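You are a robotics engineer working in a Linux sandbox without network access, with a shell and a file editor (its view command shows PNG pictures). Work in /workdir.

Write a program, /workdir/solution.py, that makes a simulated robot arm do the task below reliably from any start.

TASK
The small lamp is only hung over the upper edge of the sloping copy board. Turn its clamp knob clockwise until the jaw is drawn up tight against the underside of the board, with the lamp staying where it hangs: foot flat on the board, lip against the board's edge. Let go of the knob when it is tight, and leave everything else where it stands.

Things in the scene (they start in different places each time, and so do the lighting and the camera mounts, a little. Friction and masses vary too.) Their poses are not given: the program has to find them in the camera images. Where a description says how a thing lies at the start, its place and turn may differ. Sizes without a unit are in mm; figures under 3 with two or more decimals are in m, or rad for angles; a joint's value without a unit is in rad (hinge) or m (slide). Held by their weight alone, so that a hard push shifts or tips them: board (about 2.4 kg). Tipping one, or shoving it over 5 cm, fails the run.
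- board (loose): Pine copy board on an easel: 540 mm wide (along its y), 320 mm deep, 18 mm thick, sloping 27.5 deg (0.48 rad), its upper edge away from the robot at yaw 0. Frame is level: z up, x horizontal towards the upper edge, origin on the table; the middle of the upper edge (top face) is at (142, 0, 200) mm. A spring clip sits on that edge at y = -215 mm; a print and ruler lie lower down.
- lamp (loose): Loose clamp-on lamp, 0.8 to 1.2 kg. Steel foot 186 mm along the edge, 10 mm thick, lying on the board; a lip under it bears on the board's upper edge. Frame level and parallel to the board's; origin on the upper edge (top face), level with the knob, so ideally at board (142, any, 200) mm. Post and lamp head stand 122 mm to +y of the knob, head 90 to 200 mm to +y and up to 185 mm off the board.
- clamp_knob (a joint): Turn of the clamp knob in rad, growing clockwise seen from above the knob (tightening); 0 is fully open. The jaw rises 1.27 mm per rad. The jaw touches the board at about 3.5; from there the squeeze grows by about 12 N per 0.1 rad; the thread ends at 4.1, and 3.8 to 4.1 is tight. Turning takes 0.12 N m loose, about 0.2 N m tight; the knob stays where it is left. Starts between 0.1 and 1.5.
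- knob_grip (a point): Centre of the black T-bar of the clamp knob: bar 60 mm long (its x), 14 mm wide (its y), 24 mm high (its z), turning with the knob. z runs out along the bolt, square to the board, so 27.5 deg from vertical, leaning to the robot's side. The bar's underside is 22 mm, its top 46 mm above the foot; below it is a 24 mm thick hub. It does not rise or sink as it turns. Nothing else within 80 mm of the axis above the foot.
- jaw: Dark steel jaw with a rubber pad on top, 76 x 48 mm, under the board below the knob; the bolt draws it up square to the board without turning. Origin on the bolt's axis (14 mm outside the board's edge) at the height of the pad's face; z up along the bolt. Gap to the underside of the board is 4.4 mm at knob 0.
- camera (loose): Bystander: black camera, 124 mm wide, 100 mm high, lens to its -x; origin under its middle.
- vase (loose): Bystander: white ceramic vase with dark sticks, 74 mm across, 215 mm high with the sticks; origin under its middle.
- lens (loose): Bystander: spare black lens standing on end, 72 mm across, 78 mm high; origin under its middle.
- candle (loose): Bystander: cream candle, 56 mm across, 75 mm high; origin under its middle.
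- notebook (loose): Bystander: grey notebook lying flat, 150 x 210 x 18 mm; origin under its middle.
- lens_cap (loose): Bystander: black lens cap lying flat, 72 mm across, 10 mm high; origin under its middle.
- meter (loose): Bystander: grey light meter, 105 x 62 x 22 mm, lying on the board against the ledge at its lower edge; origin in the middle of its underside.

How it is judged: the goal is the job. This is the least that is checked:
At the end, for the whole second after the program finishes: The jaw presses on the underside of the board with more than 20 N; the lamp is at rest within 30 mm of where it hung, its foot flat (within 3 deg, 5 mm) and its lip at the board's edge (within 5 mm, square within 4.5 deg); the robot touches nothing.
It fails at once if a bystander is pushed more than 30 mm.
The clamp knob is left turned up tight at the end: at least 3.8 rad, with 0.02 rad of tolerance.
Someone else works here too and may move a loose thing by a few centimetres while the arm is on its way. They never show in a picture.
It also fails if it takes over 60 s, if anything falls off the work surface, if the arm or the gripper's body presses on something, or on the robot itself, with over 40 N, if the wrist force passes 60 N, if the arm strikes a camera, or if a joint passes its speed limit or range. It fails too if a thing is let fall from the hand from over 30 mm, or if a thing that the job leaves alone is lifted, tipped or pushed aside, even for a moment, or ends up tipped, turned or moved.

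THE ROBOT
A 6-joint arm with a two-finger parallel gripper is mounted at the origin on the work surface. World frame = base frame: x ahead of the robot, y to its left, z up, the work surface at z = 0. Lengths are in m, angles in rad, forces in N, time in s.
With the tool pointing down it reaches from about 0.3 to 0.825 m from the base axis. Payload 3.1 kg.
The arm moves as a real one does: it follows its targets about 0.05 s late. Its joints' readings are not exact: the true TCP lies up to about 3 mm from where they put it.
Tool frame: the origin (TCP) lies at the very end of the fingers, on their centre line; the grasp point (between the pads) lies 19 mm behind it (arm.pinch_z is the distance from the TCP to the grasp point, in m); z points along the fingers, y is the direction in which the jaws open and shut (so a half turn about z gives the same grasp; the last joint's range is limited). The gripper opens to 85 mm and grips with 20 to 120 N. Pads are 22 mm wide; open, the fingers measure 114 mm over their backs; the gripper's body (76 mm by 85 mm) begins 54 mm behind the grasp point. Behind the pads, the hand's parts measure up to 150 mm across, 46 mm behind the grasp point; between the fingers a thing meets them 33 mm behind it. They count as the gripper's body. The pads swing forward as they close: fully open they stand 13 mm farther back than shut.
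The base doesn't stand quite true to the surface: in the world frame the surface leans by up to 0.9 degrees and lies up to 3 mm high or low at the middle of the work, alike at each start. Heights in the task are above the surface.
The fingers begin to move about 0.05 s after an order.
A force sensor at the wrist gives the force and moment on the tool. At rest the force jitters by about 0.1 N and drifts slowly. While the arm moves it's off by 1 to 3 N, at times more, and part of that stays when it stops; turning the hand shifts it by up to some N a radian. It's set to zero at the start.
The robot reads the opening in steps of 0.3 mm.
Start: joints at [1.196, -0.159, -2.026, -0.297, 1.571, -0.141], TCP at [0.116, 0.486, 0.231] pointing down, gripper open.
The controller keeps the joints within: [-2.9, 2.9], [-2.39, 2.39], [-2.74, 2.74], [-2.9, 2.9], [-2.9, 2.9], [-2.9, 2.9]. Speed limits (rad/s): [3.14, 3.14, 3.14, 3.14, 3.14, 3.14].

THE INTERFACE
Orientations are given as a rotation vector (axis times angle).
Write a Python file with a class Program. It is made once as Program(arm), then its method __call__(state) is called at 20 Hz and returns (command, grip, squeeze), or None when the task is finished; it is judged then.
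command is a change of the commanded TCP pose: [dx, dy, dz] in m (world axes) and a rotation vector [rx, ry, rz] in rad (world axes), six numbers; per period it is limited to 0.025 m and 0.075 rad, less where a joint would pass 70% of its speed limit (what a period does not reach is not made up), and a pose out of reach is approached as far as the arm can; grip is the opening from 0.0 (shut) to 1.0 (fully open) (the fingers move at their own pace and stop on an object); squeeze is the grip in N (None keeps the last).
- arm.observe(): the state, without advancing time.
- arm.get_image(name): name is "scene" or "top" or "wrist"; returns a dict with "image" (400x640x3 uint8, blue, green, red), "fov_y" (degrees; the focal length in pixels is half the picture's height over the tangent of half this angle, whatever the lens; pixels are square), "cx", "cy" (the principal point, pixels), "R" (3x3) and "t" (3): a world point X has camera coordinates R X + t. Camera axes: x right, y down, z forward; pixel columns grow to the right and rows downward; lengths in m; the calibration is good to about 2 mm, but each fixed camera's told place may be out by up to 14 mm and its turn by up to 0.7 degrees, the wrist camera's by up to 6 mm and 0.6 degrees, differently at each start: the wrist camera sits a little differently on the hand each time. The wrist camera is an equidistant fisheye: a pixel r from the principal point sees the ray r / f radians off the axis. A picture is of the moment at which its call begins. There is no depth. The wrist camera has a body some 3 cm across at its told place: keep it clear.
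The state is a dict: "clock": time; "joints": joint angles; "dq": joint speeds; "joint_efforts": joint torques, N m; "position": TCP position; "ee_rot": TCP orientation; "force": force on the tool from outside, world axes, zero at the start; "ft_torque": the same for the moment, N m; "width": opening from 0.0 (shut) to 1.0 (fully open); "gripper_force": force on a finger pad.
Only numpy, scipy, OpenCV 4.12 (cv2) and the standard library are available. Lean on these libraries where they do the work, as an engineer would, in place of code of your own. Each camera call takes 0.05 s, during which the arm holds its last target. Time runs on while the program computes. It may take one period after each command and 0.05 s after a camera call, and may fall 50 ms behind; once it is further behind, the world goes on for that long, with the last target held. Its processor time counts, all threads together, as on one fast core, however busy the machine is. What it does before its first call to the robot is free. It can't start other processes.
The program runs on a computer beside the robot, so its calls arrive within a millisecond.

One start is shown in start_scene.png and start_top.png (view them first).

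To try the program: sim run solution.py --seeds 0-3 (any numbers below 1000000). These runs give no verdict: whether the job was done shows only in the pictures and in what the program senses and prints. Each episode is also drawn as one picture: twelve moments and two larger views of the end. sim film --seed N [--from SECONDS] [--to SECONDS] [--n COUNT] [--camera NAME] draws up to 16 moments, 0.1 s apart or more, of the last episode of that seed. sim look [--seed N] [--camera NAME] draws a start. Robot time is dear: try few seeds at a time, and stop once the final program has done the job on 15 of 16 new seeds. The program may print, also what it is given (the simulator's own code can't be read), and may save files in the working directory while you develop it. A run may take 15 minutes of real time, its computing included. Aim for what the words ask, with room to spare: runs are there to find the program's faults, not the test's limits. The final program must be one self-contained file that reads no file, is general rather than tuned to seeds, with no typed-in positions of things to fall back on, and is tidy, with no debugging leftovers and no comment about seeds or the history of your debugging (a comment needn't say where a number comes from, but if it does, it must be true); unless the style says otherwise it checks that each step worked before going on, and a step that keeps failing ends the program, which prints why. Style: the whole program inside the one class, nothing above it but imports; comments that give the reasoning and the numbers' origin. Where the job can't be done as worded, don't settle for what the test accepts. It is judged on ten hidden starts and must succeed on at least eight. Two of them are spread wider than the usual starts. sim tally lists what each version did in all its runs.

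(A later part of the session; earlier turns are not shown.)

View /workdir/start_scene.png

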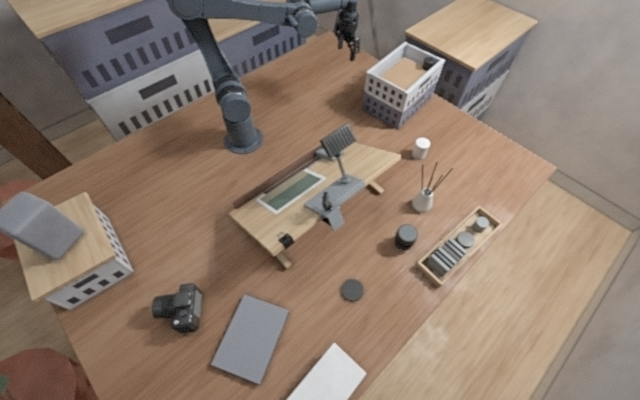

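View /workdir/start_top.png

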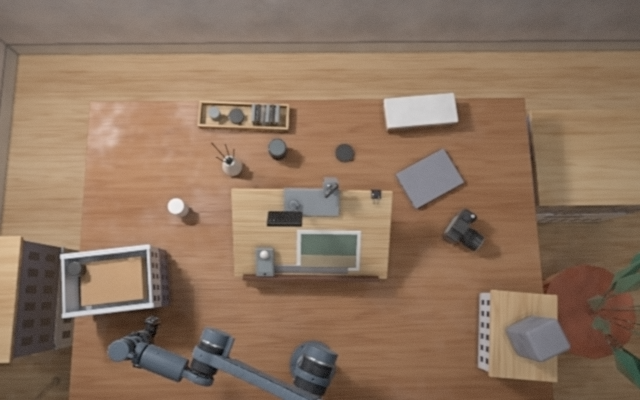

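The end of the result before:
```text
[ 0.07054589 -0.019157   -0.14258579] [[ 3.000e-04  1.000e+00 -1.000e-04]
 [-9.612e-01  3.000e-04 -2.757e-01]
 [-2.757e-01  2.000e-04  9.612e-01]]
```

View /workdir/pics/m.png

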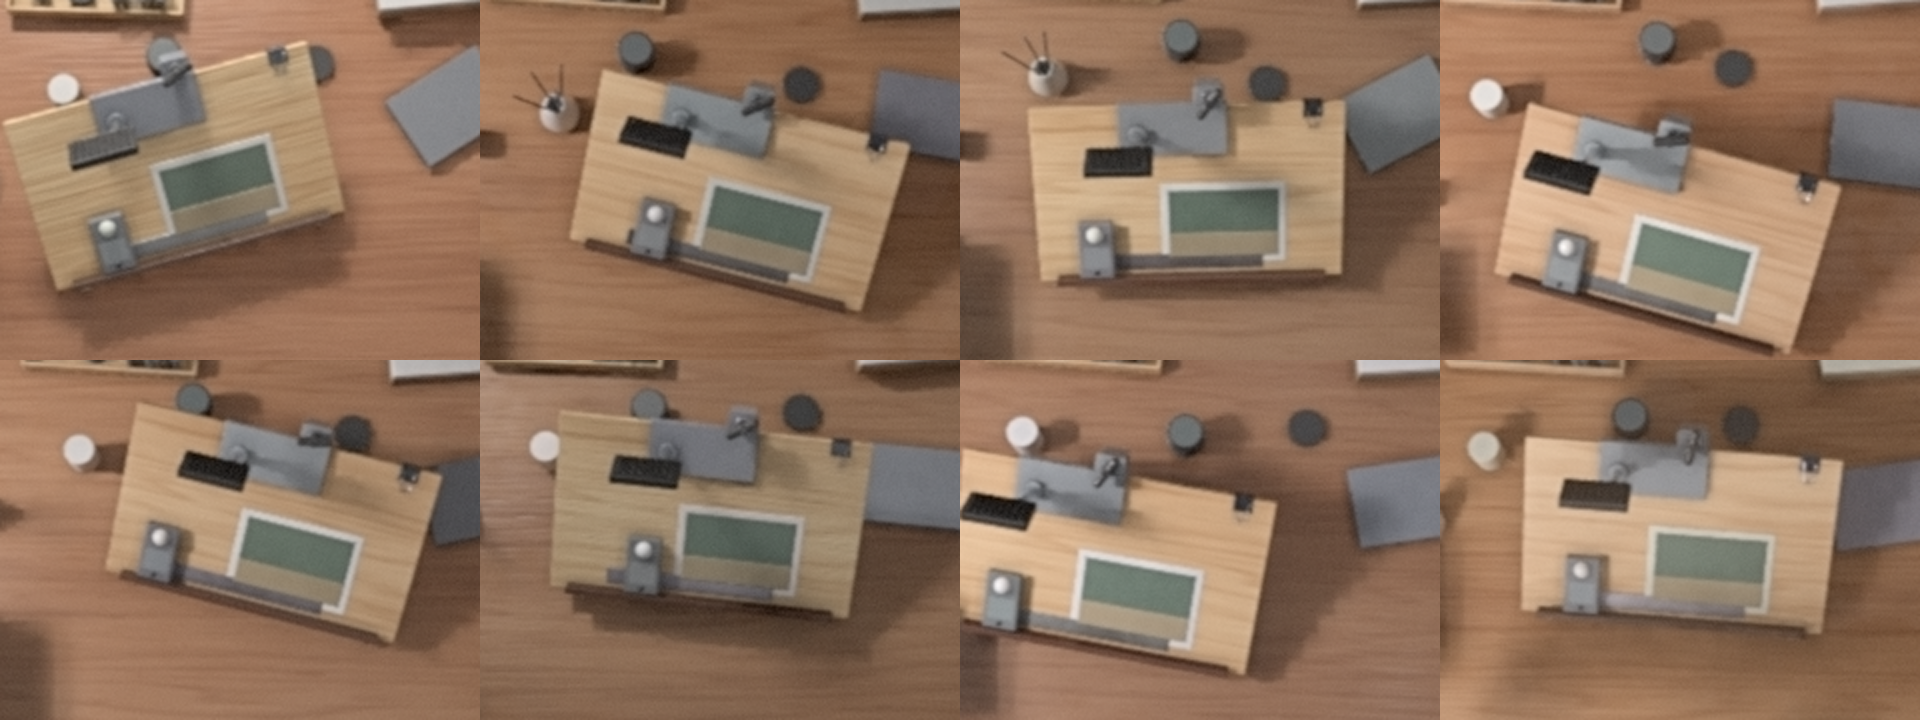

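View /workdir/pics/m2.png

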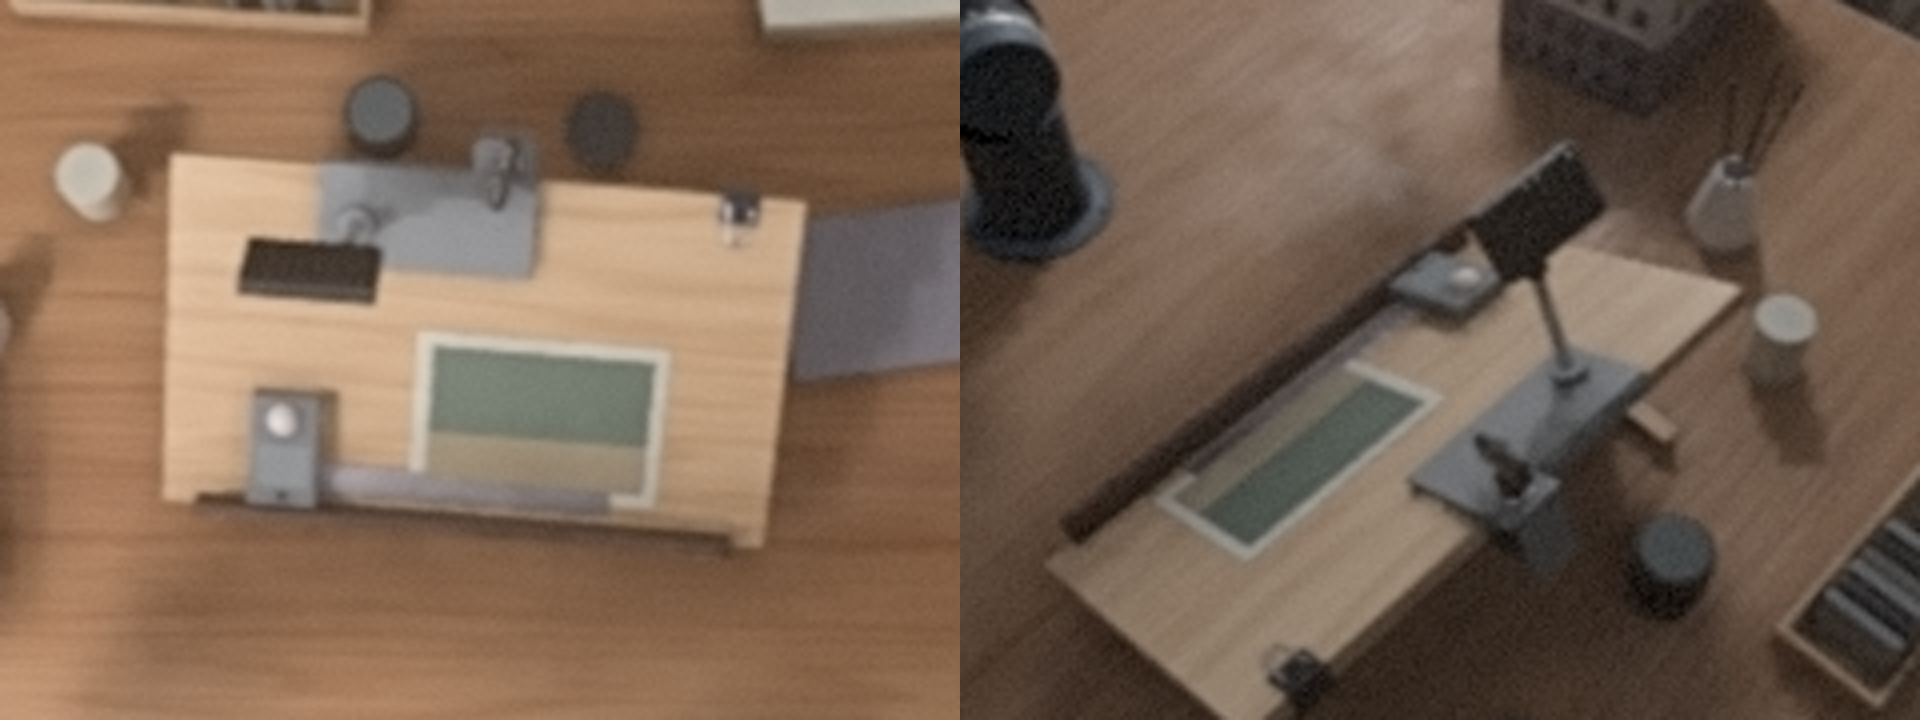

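```bash
cd /workdir; cat > base.py <<'E'
import numpy as np, cv2
from scipy.spatial.transform import Rotation as Rot
SL=0.48
def frame(yaw): return Rot.from_euler('ZY',[yaw,-SL]).as_matrix()
def project(c,X,fish=False):
    P=np.asarray(X)@c['R'].T+c['t']; f=200/np.tan(np.radians(c['fov_y'])/2)
    if fish:
        r=np.hypot(P[...,0],P[...,1])+1e-12; s=np.arctan2(r,P[...,2])/r
    else: s=1/P[...,2]
    return f*P[...,:2]*s[...,None]+[c['cx'],c['cy']]
def rect(u0,u1,v0,v1,n): return np.array([[u0,v0,n],[u1,v0,n],[u1,v1,n],[u0,v1,n]])*1e-3
def coarse(c):
    img=c['image'].astype(np.float32)
    parts=[(rect(-150,25,-75,215,0),(85,105,150)),(rect(-150,0,-75,215,0),(130,175,210)),(rect(-95,3,-30,156,10),(135,130,125)),(rect(0,35,-25,25,10),(110,105,105)),(rect(-75,-40,90,200,175),(30,30,30))]
    best=(-1,)
    o=np.array([.55,0,.2])
    for yaw in np.radians(np.arange(-60,61,2.5)):
        F=frame(yaw); p0=project(c,o)
        T=np.zeros((121,161,3),np.uint8);M=np.zeros((121,161),np.uint8)
        for P,col in parts:
            q=np.round((project(c,o+P@F.T)-p0+[80,60])*16).astype(np.int32)
            cv2.fillConvexPoly(T,q,col,cv2.LINE_8,4);cv2.fillConvexPoly(M,q,1,cv2.LINE_8,4)
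        r=cv2.matchTemplate(img[40:340,120:520],T.astype(np.float32),cv2.TM_CCOEFF_NORMED,mask=M)
        _,s,_,l=cv2.minMaxLoc(r)
        if s>best[0]: best=(s,yaw,np.array(l)+[200,100])
    s,yaw,px=best; f=200/np.tan(np.radians(c['fov_y'])/2)
    d=c['R'].T@np.r_[(px-[c['cx'],c['cy']])/f,1]; C=-c['R'].T@c['t']
    return C+d*(0.2-C[2])/d[2],yaw,s
if __name__=='__main__':
    import glob,pickle,time
    T=[]
    for f in sorted(glob.glob('d/p0_*')):
        c=pickle.load(open(f,'rb'))['top'];t=time.process_time();o,yaw,s=coarse(c);print(o,np.degrees(yaw),s,time.process_time()-t)
        g=np.stack(np.meshgrid(np.arange(100,-200,-1.),np.arange(280,-200,-1.),[10.],indexing='ij'),-1)[:,:,0]*1e-3
        m=project(c,o+g@frame(yaw).T).astype(np.float32)
        im=cv2.remap(c['image'],m,None,cv2.INTER_CUBIC);cv2.drawMarker(im,(280,100),(0,0,255));T.append(im)
    cv2.imwrite('pics/m.png',np.vstack([np.hstack(T[:4]),np.hstack(T[4:])]))
E
python3 base.py
```

View /workdir/pics/m.png

```text
[ 0.29271395 -0.3563252   0.2       ] -59.99999999999999 0.6191628575325012 2.084668146
[ 0.64254265 -0.11710805  0.2       ] -22.5 0.7153633832931519 2.068012739
[ 0.62413749 -0.04937909  0.2       ] -5.0 0.7574540376663208 1.9099365200000005
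[ 0.57852113 -0.03773882  0.2       ] -22.5 0.7827500700950623 1.9325613390000003
[0.39082373 0.15798843 0.2       ] -20.0 0.6668084859848022 1.9443065199999996
[ 0.68830263 -0.09859623  0.2       ] -14.999999999999998 0.65203857421875 1.916393159
[0.61938524 0.13735242 0.2       ] -14.999999999999998 0.7145652174949646 1.9231896000000006
[ 0.68059816 -0.07619954  0.2       ] -10.0 0.6938877701759338 1.9399810690000017
```

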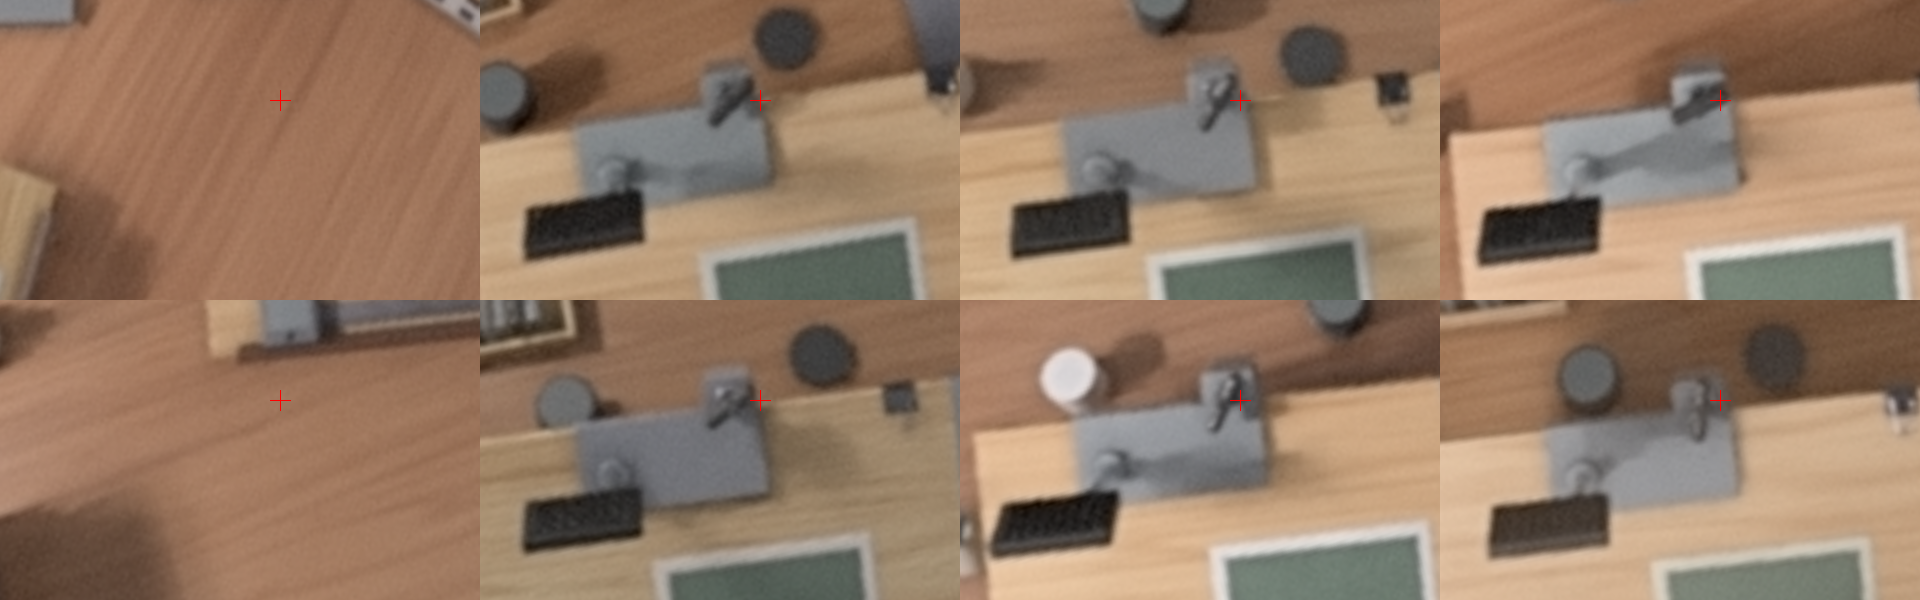

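```bash
cd /workdir; python3 - <<'E'
s=open('base.py').read()
s=s.replace("rect(-95,3,-30,156,10)","rect(-88,0,-38,148,10)").replace("rect(-75,-40,90,200,175)","rect(-100,-55,90,200,170)")
s=s.replace("img=c['image'].astype(np.float32)","img=feat(c['image'])").replace("T.astype(np.float32)","feat(T)")
s=s.replace("def coarse","def feat(i):\n    l=np.log(i.astype(np.float32)+10);return np.dstack([l[...,1],3*(l[...,2]-l[...,0])])\ndef coarse")
open('base.py','w').write(s)
E
python3 base.py
```

View /workdir/pics/m.png

```text
[0.56817106 0.00475928 0.2       ] 17.5 0.6174182295799255 1.43362809
[ 0.4872209  -0.16822317  0.2       ] -14.999999999999998 0.6220589876174927 1.34460136
[ 0.63059428 -0.02530399  0.2       ] -5.0 0.6490347981452942 1.3517534590000002
[ 0.5821744  -0.02103927  0.2       ] -25.0 0.653079628944397 1.36745626
[ 0.51672494 -0.17187428  0.2       ] -14.999999999999998 0.6024300456047058 1.3585035699999999
[ 0.53891674 -0.1244539   0.2       ] -10.0 0.5943325161933899 1.4052453389999995
[0.62256402 0.14770029 0.2       ] -17.5 0.6395036578178406 1.3452851500000005
[ 0.52995836 -0.14497152  0.2       ] -2.5 0.5889430642127991 1.3411903200000008
```

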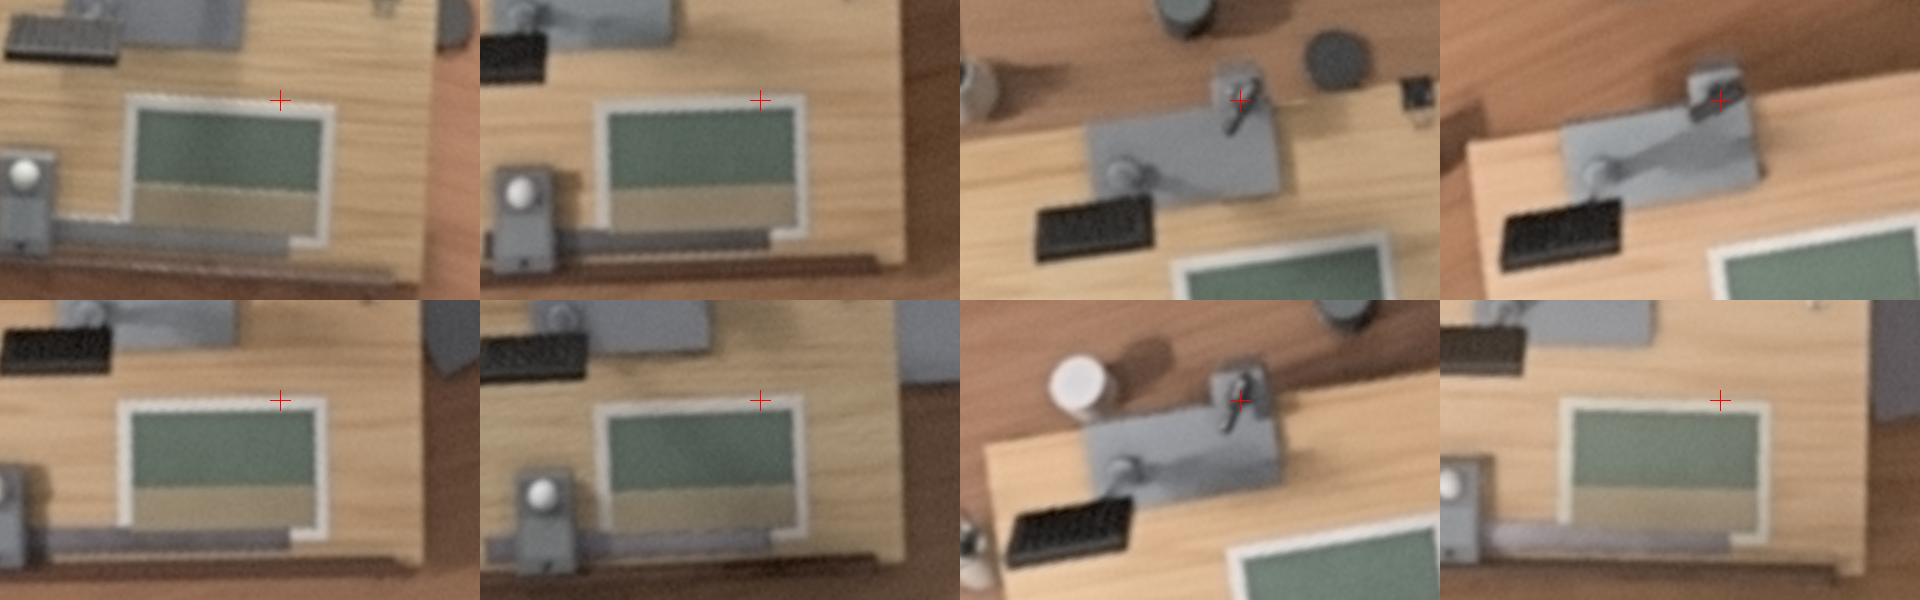

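```bash
cd /workdir; python3 - <<'E'
s=open('base.py').read()
a=s.index('def feat');b=s.index("if __name__")
s=s[:a]+'''
from scipy.optimize import minimize
from scipy.ndimage import map_coordinates
def feat(i):
    l=np.log(i.astype(np.float32)+10);return np.dstack([l[...,1],4*(l[...,1]-l[...,2])])
def board(c):
    img=feat(c['image'])
    parts=[(rect(-360,40,-310,310,0),(80,105,150)),(rect(-320,0,-270,270,0),(130,175,210)),(rect(-293,-150,-170,40,0),(200,200,200)),(rect(-283,-162,-158,28,0),(95,120,135)),(rect(-240,-162,-158,28,0),(95,110,85)),(rect(-320,-300,-235,235,10),(45,55,80))]
    best=(-1,)
    o=np.array([.6,0,.2])
    small=cv2.resize(img,None,fx=.5,fy=.5,interpolation=cv2.INTER_AREA)
    for yaw in np.radians(np.arange(-60,61,3)):
        F=frame(yaw); p0=project(c,o)
        T=np.zeros((120,130,3),np.uint8);M=np.zeros((120,130),np.uint8)
        for P,col in parts:
            q=np.round(((project(c,o+P@F.T)-p0)/2+[65,50])*16).astype(np.int32)
            cv2.fillConvexPoly(T,q,col,cv2.LINE_8,4);cv2.fillConvexPoly(M,q,1,cv2.LINE_8,4)
        r=cv2.matchTemplate(small,feat(T),cv2.TM_CCOEFF_NORMED,mask=M)
        _,s,_,l=cv2.minMaxLoc(r)
        if s>best[0]: best=(s,yaw,(np.array(l)+[65,50])*2+.5)
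    s,yaw,px=best; f=200/np.tan(np.radians(c['fov_y'])/2)
    d=c['R'].T@np.r_[(px-[c['cx'],c['cy']])/f,1]; C=-c['R'].T@c['t']
    return C+d*(0.2-C[2])/d[2],yaw,s
def rectify(c,o,F,us,vs,n,fish=False):
    g=np.stack(np.meshgrid(us,vs,[n],indexing='ij'),-1)[:,:,0]*1e-3
    return cv2.remap(c['image'],project(c,o+g@F.T,fish).astype(np.float32),None,cv2.INTER_LINEAR)
def coarse(c):
    o,yaw,s=board(c);F=frame(yaw)
    vs=np.arange(-300,301,2.)
    st=np.log(rectify(c,o,F,np.arange(-65,-20,3.),vs,10)+10.)
    g=np.median(st[...,0]-st[...,2],0)
    k=np.convolve(g,np.ones(93)/93,'same');k[:47]=-9;k[-47:]=-9
    return o+F[:,1]*(vs[k.argmax()]-55)*1e-3,yaw,s
'''+s[b:]
s=s.replace("np.arange(100,-200,-1.),np.arange(280,-200,-1.)","np.arange(100,-360,-1.5),np.arange(420,-300,-1.5)").replace("(280,100)","(280,67)")
open('base.py','w').write(s)
E
python3 base.py
```

View /workdir/pics/m.png

```text
[0.67979206 0.11332654 0.2       ] 14.999999999999998 0.6893922090530396 0.6685811
[ 0.64300064 -0.07704331  0.2       ] -12.000000000000002 0.6777182817459106 0.6813296100000001
[ 0.61926164 -0.01640492  0.2       ] 3.0000000000000004 0.6748738288879395 0.6504398600000001
[ 0.57560071 -0.00563032  0.2       ] -14.999999999999998 0.7061759233474731 0.6640561000000003
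[ 0.66691121 -0.12480264  0.2       ] -12.000000000000002 0.6417604088783264 0.6491395100000004
[ 0.68359725 -0.05650685  0.2       ] -6.000000000000001 0.6552202105522156 0.671769609
[0.6140263  0.15596392 0.2       ] -9.0 0.6755549907684326 0.6766771
[ 0.66724396 -0.04620805  0.2       ] -3.0000000000000004 0.705286979675293 0.6561022300000001
```

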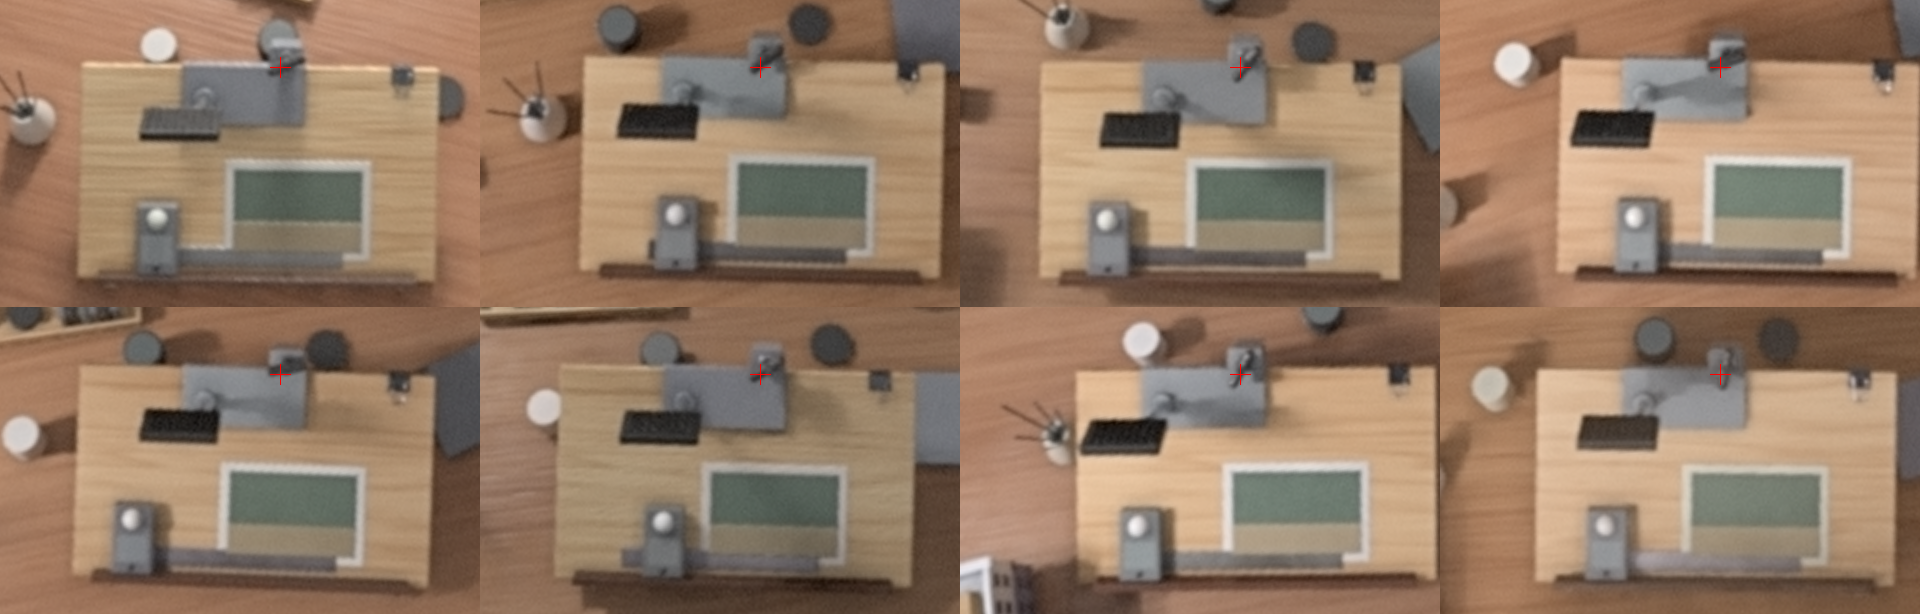

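```bash
cd /workdir; sed -i 's/rect(-293,-150,-170,40,0)/rect(-302,-154,-172,38,0)/; s/rect(-283,-162,-158,28,0)/rect(-290,-166,-160,26,0)/; s/rect(-240,-162,-158,28,0)/rect(-246,-166,-160,26,0)/;s/rect(-320,-300,-235,235,10)/rect(-325,-308,-240,240,10)/' base.py
python3 - <<'E'
s=open('base.py').read()
s=s[:s.index("if __name__")]+'''
import pickle,time
class Program:
    def __init__(s,arm): s.arm=arm; s.g=s.run()
    def __call__(s,st):
        s.st=st; return next(s.g,None)
    def step(s,p,R):
        c=np.r_[p-s.p,(R*s.R.inv()).as_rotvec()]; s.p,s.R=p,R; return c,0.5,40
    def move(s,p,R,v=.25,w=1.):
        p0,R0=s.p,s.R; rv=(R*R0.inv()).as_rotvec()
        n=int(max(np.linalg.norm(p-p0)/v,np.linalg.norm(rv)/w)*1.5*20)+2
        for k in range(1,n+1):
            a=k/n;a=a*a*(3-2*a)
            yield s.step(p0+a*(p-p0),Rot.from_rotvec(a*rv)*R0)
            s.log.append(s.st)
    def wait(s,n):
        for k in range(n): yield s.step(s.p,s.R)
    def run(s):
        s.log=[]
        top=s.arm.get_image('top');o,yaw,sc=coarse(top);F=frame(yaw)
        s.p=s.st['position'];s.R=Rot.from_rotvec(s.st['ee_rot'])
        tool=lambda a:Rot.from_matrix(F)*Rot.from_euler('ZX',[-a,np.pi])
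        yield from s.move(s.p+[0,0,.23],s.R)
        yield from s.move(o+F@[.014,0,.26],tool(-.8))
        V=[]
        for n,a in [(.2,-.8),(.12,-.8),(.12,0),(.12,.8),(.12,1.57),(.12,2.3),(.08,2.3),(.08,1.57),(.08,.8),(.08,0),(.08,-.8)]:
            yield from s.move(o+F@[.014,0,n],tool(a))
            yield from s.wait(6)
            st=s.arm.observe();V.append((s.arm.get_image('wrist'),st))
            print(round(st['clock'],2),n,a,np.round(st['joints'],2),np.round((st['position']-s.p)*1e3,1),np.round((Rot.from_rotvec(st['ee_rot'])*s.R.inv()).as_rotvec(),4),np.round(st['force'],1),np.round(st['ft_torque'],3),st['width'])
        pickle.dump(dict(top=top,o=o,yaw=yaw,V=V,log=s.log),open('d/p1_%d.pkl'%(o[0]*1e4),'wb'))
'''
open('probe1.py','w').write(s)
E
sim run probe1.py --seeds 0-2; ls d pics
```

```text
seed 0: ran (22.03 s, 0.58 s of it while the program computed)
  peaks (forces smoothed over 0.04 s; joint_speed as a share of its limit): {'wrist_N': 1.81, 'joint_speed': 0.3}
  printed:
    6.43 0.2 -0.8 [-0.07 -0.43 -2.13 -0.61  1.49 -0.63] [3.1 2.6 4.3] [ 0.0033 -0.0128 -0.    ] [ 0.2 -0.3 -0.4] [0.058 0.318 0.001] 0.49918032786885247
    7.33 0.12 -0.8 [-0.08 -0.24 -2.2  -0.88  1.49 -0.64] [3.1 3.3 5.4] [ 0.0034 -0.0146  0.0014] [ 0.5 -0.3 -0.4] [ 0.08   0.318 -0.001] 0.49918032786885247
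    8.98 0.12 0 [-0.08 -0.24 -2.2  -0.88  1.48  0.16] [2.8 3.  5. ] [-0.006  -0.013  -0.0039] [ 0.3 -0.9  0.6] [ 0.044  0.293 -0.014] 0.49918032786885247
    10.58 0.12 0.8 [-0.07 -0.24 -2.2  -0.86  1.47  0.97] [2.7 3.4 4.6] [-0.0117 -0.0027 -0.0076] [ 0.2 -1.1  0.3] [ 0.053  0.291 -0.017] 0.49918032786885247
    12.18 0.12 1.57 [-0.07 -0.24 -2.19 -0.84  1.47  1.74] [2.9 3.4 5.1] [-0.0107  0.0076 -0.0081] [ 0.  -1.1 -0.1] [ 0.061  0.304 -0.023] 0.49918032786885247
    13.68 0.12 2.3 [-0.08 -0.24 -2.18 -0.83  1.48  2.47] [3.1 3.7 4.4] [-0.0021  0.015  -0.0044] [-0.5 -0.8 -0.1] [ 0.053  0.334 -0.019] 0.49918032786885247
    14.33 0.08 2.3 [-0.09 -0.13 -2.2  -0.96  1.48  2.46] [3.6 0.2 7.5] [-0.0018  0.0103 -0.0117] [-0.6 -0.9  0.1] [ 0.05   0.319 -0.018] 0.49918032786885247
    15.83 0.08 1.57 [-0.08 -0.12 -2.2  -0.98  1.48  1.73] [3.  3.2 5.3] [-0.0088  0.007  -0.0082] [ 0.  -1.1  0.1] [ 0.045  0.326 -0.031] 0.49918032786885247
    17.43 0.08 0.8 [-0.08 -0.12 -2.21 -1.    1.47  0.96] [3.  3.4 5.2] [-0.0122 -0.0034 -0.0075] [ 0.2 -1.2  0.2] [ 0.047  0.3   -0.018] 0.49918032786885247
    19.03 0.08 0 [-0.08 -0.12 -2.22 -1.01  1.48  0.16] [3.  3.8 5.2] [-0.0071 -0.0123 -0.0028] [ 0.4 -0.9  0.3] [ 0.049  0.287 -0.02 ] 0.49918032786885247
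    20.68 0.08 -0.8 [-0.09 -0.12 -2.22 -1.02  1.5  -0.65] [3.1 3.2 4.5] [ 0.0033 -0.0136  0.0014] [ 0.6 -0.4  0.4] [0.037 0.278 0.006] 0.49918032786885247
seed 1: ran (22.22 s, 0.57 s of it while the program computed)
  peaks (forces smoothed over 0.04 s; joint_speed as a share of its limit): {'wrist_N': 2.06, 'joint_speed': 0.3}
  printed:
    6.57 0.2 -0.8 [-0.01 -0.1  -1.87 -0.68  1.71 -1.04] [3.8 2.7 6.6] [ 0.0103 -0.0131  0.0015] [-0.1  0.3  0.1] [-0.104  0.32  -0.011] 0.49918032786885247
    7.47 0.12 -0.8 [ 0.01  0.08 -1.91 -0.89  1.7  -1.02] [3.  3.3 5.1] [ 0.01   -0.0106  0.0016] [-0.  -0.3  0.3] [-0.101  0.312  0.005] 0.49918032786885247
    9.07 0.12 0 [ 0.01  0.08 -1.91 -0.9   1.68 -0.22] [3.  3.3 5.9] [ 0.0006 -0.0148 -0.0039] [-0.6  0.2 -0.1] [-0.091  0.318 -0.001] 0.49918032786885247
    10.72 0.12 0.8 [ 0.02  0.08 -1.91 -0.89  1.67  0.59] [2.5 3.3 4.1] [-0.0086 -0.0079 -0.0079] [-0.8  0.1 -0.1] [-0.088  0.313 -0.001] 0.49918032786885247
    12.32 0.12 1.57 [ 0.02  0.08 -1.9  -0.87  1.67  1.36] [3.  3.3 5.1] [-0.012   0.0016 -0.0082] [-0.6  0.5 -0.1] [-0.077  0.315  0.01 ] 0.49918032786885247
    13.82 0.12 2.3 [ 0.02  0.08 -1.89 -0.85  1.67  2.08] [2.8 4.4 4.8] [-0.0093  0.0113 -0.0036] [-0.3  0.8 -0.2] [-0.074  0.289 -0.009] 0.49918032786885247
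    14.47 0.08 2.3 [ 0.02  0.18 -1.89 -0.95  1.67  2.09] [3.2 2.7 5.1] [-0.0077  0.0118 -0.0059] [-0.7  1.3 -0.5] [-0.088  0.321 -0.003] 0.49918032786885247
    15.97 0.08 1.57 [ 0.03  0.18 -1.89 -0.97  1.66  1.36] [3.5 3.3 6.9] [-0.0115 -0.0011 -0.0086] [-0.9  0.6  0. ] [-0.085  0.319  0.011] 0.49918032786885247
    17.57 0.08 0.8 [ 0.03  0.18 -1.9  -0.99  1.67  0.59] [2.9 3.9 5.4] [-0.0094 -0.0091 -0.0069] [-0.6  0.3 -0.2] [-0.089  0.321  0.002] 0.49918032786885247
    19.22 0.08 0 [ 0.02  0.18 -1.91 -1.    1.68 -0.21] [2.9 3.6 5.3] [ 0.0005 -0.0141 -0.0032] [-0.3 -0.4 -0. ] [-0.086  0.321  0.001] 0.49918032786885247
    20.87 0.08 -0.8 [ 0.02  0.18 -1.91 -0.99  1.69 -1.01] [2.7 3.3 4.2] [ 0.0099 -0.0097  0.0014] [-0.2 -0.6  0.2] [-0.107  0.312  0.005] 0.49918032786885247
seed 2: ran (22.67 s, 0.57 s of it while the program computed)
  peaks (forces smoothed over 0.04 s; joint_speed as a share of its limit): {'wrist_N': 2.0, 'joint_speed': 0.3}
  printed:
    7.03 0.2 -0.8 [-0.23 -0.21 -1.97 -0.69  1.59 -0.82] [3.6 2.4 6.6] [ 0.0035 -0.0163  0.0012] [0.1 0.2 0.1] [0.041 0.321 0.002] 0.49918032786885247
    7.92 0.12 -0.8 [-0.23 -0.02 -2.02 -0.92  1.59 -0.82] [3.  3.2 5.1] [ 0.005  -0.0141  0.0018] [-0.2 -0.2 -0.4] [0.046 0.343 0.015] 0.49918032786885247
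    9.57 0.12 0 [-0.22 -0.02 -2.02 -0.92  1.57 -0.01] [2.9 3.4 5.5] [-0.0059 -0.0135 -0.0037] [-0.1 -0.7 -0.4] [0.053 0.326 0.012] 0.49918032786885247
    11.18 0.12 0.8 [-0.22 -0.02 -2.01 -0.91  1.56  0.79] [2.7 3.3 4.5] [-0.0115 -0.0034 -0.0079] [-0.3 -0.1 -0. ] [0.061 0.312 0.007] 0.49918032786885247
    12.78 0.12 1.57 [-0.22 -0.02 -2.   -0.89  1.56  1.56] [3.  3.3 4.9] [-0.0106  0.0074 -0.0082] [-0.1  0.2 -0.2] [0.044 0.293 0.012] 0.49918032786885247
    14.28 0.12 2.3 [-0.22 -0.02 -2.   -0.87  1.57  2.29] [3.2 4.6 4.3] [-0.0029  0.0149 -0.0031] [-0.3  0.1 -0.4] [0.055 0.288 0.007] 0.49918032786885247
    14.93 0.08 2.3 [-0.22  0.08 -2.   -0.98  1.57  2.29] [3.5 2.8 7.5] [-0.0037  0.0105 -0.0054] [-0.7  0.3 -0.3] [0.088 0.33  0.005] 0.49918032786885247
    16.43 0.08 1.57 [-0.22  0.08 -2.   -0.99  1.56  1.56] [3.1 2.4 5.7] [-0.0091  0.0058 -0.0101] [ 0.1  0.  -0. ] [0.065 0.303 0.006] 0.49918032786885247
    18.02 0.08 0.8 [-0.22  0.09 -2.01 -1.02  1.56  0.79] [3.  3.3 5.3] [-0.013  -0.0038 -0.0078] [-0.3 -0.1  0. ] [0.071 0.312 0.012] 0.49918032786885247
    19.68 0.08 0 [-0.22  0.09 -2.02 -1.03  1.57 -0.01] [3.1 3.8 5.2] [-0.006  -0.0127 -0.0029] [-0.3 -0.3 -0. ] [ 0.062  0.32  -0.001] 0.49918032786885247
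    21.32 0.08 -0.8 [-0.23  0.09 -2.02 -1.03  1.59 -0.82] [3.1 3.2 4.7] [ 0.0039 -0.0144  0.0014] [-0.   0.3  0.3] [0.044 0.319 0.007] 0.49918032786885247
seed 0 drawn, picture: /workdir/pics/film_11_0.png
seed 1 drawn, picture: /workdir/pics/film_11_1.png
seed 2 drawn, picture: /workdir/pics/film_11_2.png
3 run
d:
p0_1799221124739.pkl
p0_1799221124989.pkl
p0_1799221125944.pkl
p0_1799221125962.pkl
p0_1799221129405.pkl
p0_1799221130120.pkl
p0_1799221130792.pkl
p0_1799221131080.pkl
p1_5819.pkl
p1_6496.pkl
p1_6797.pkl

pics:
film_11_0.png
film_11_1.png
film_11_2.png
look_1.png
look_2.png
look_3.png
m.png
m2.png
```

```bash
cd /workdir; cat > m1.py <<'E'
import pickle,glob,cv2,numpy as np
from base import *
T=[];U=[]
for f in sorted(glob.glob('d/p1_*')):
    d=pickle.load(open(f,'rb'))
    T.append(np.vstack([d['V'][i][0]['image'] for i in (1,3,5,8)]))
    U.append(np.hstack([rectify(d['V'][i][0],d['o'],frame(d['yaw']),np.arange(80,-120,-.5),np.arange(180,-80,-.5),10,True) for i in (1,3,5,8)]))
cv2.imwrite('pics/m.png',np.hstack(T));cv2.imwrite('pics/m2.png',np.vstack(U))
E
python3 m1.py
```

View /workdir/pics/m.png

View /workdir/pics/m2.png

View /workdir/pics/film_11_0.png

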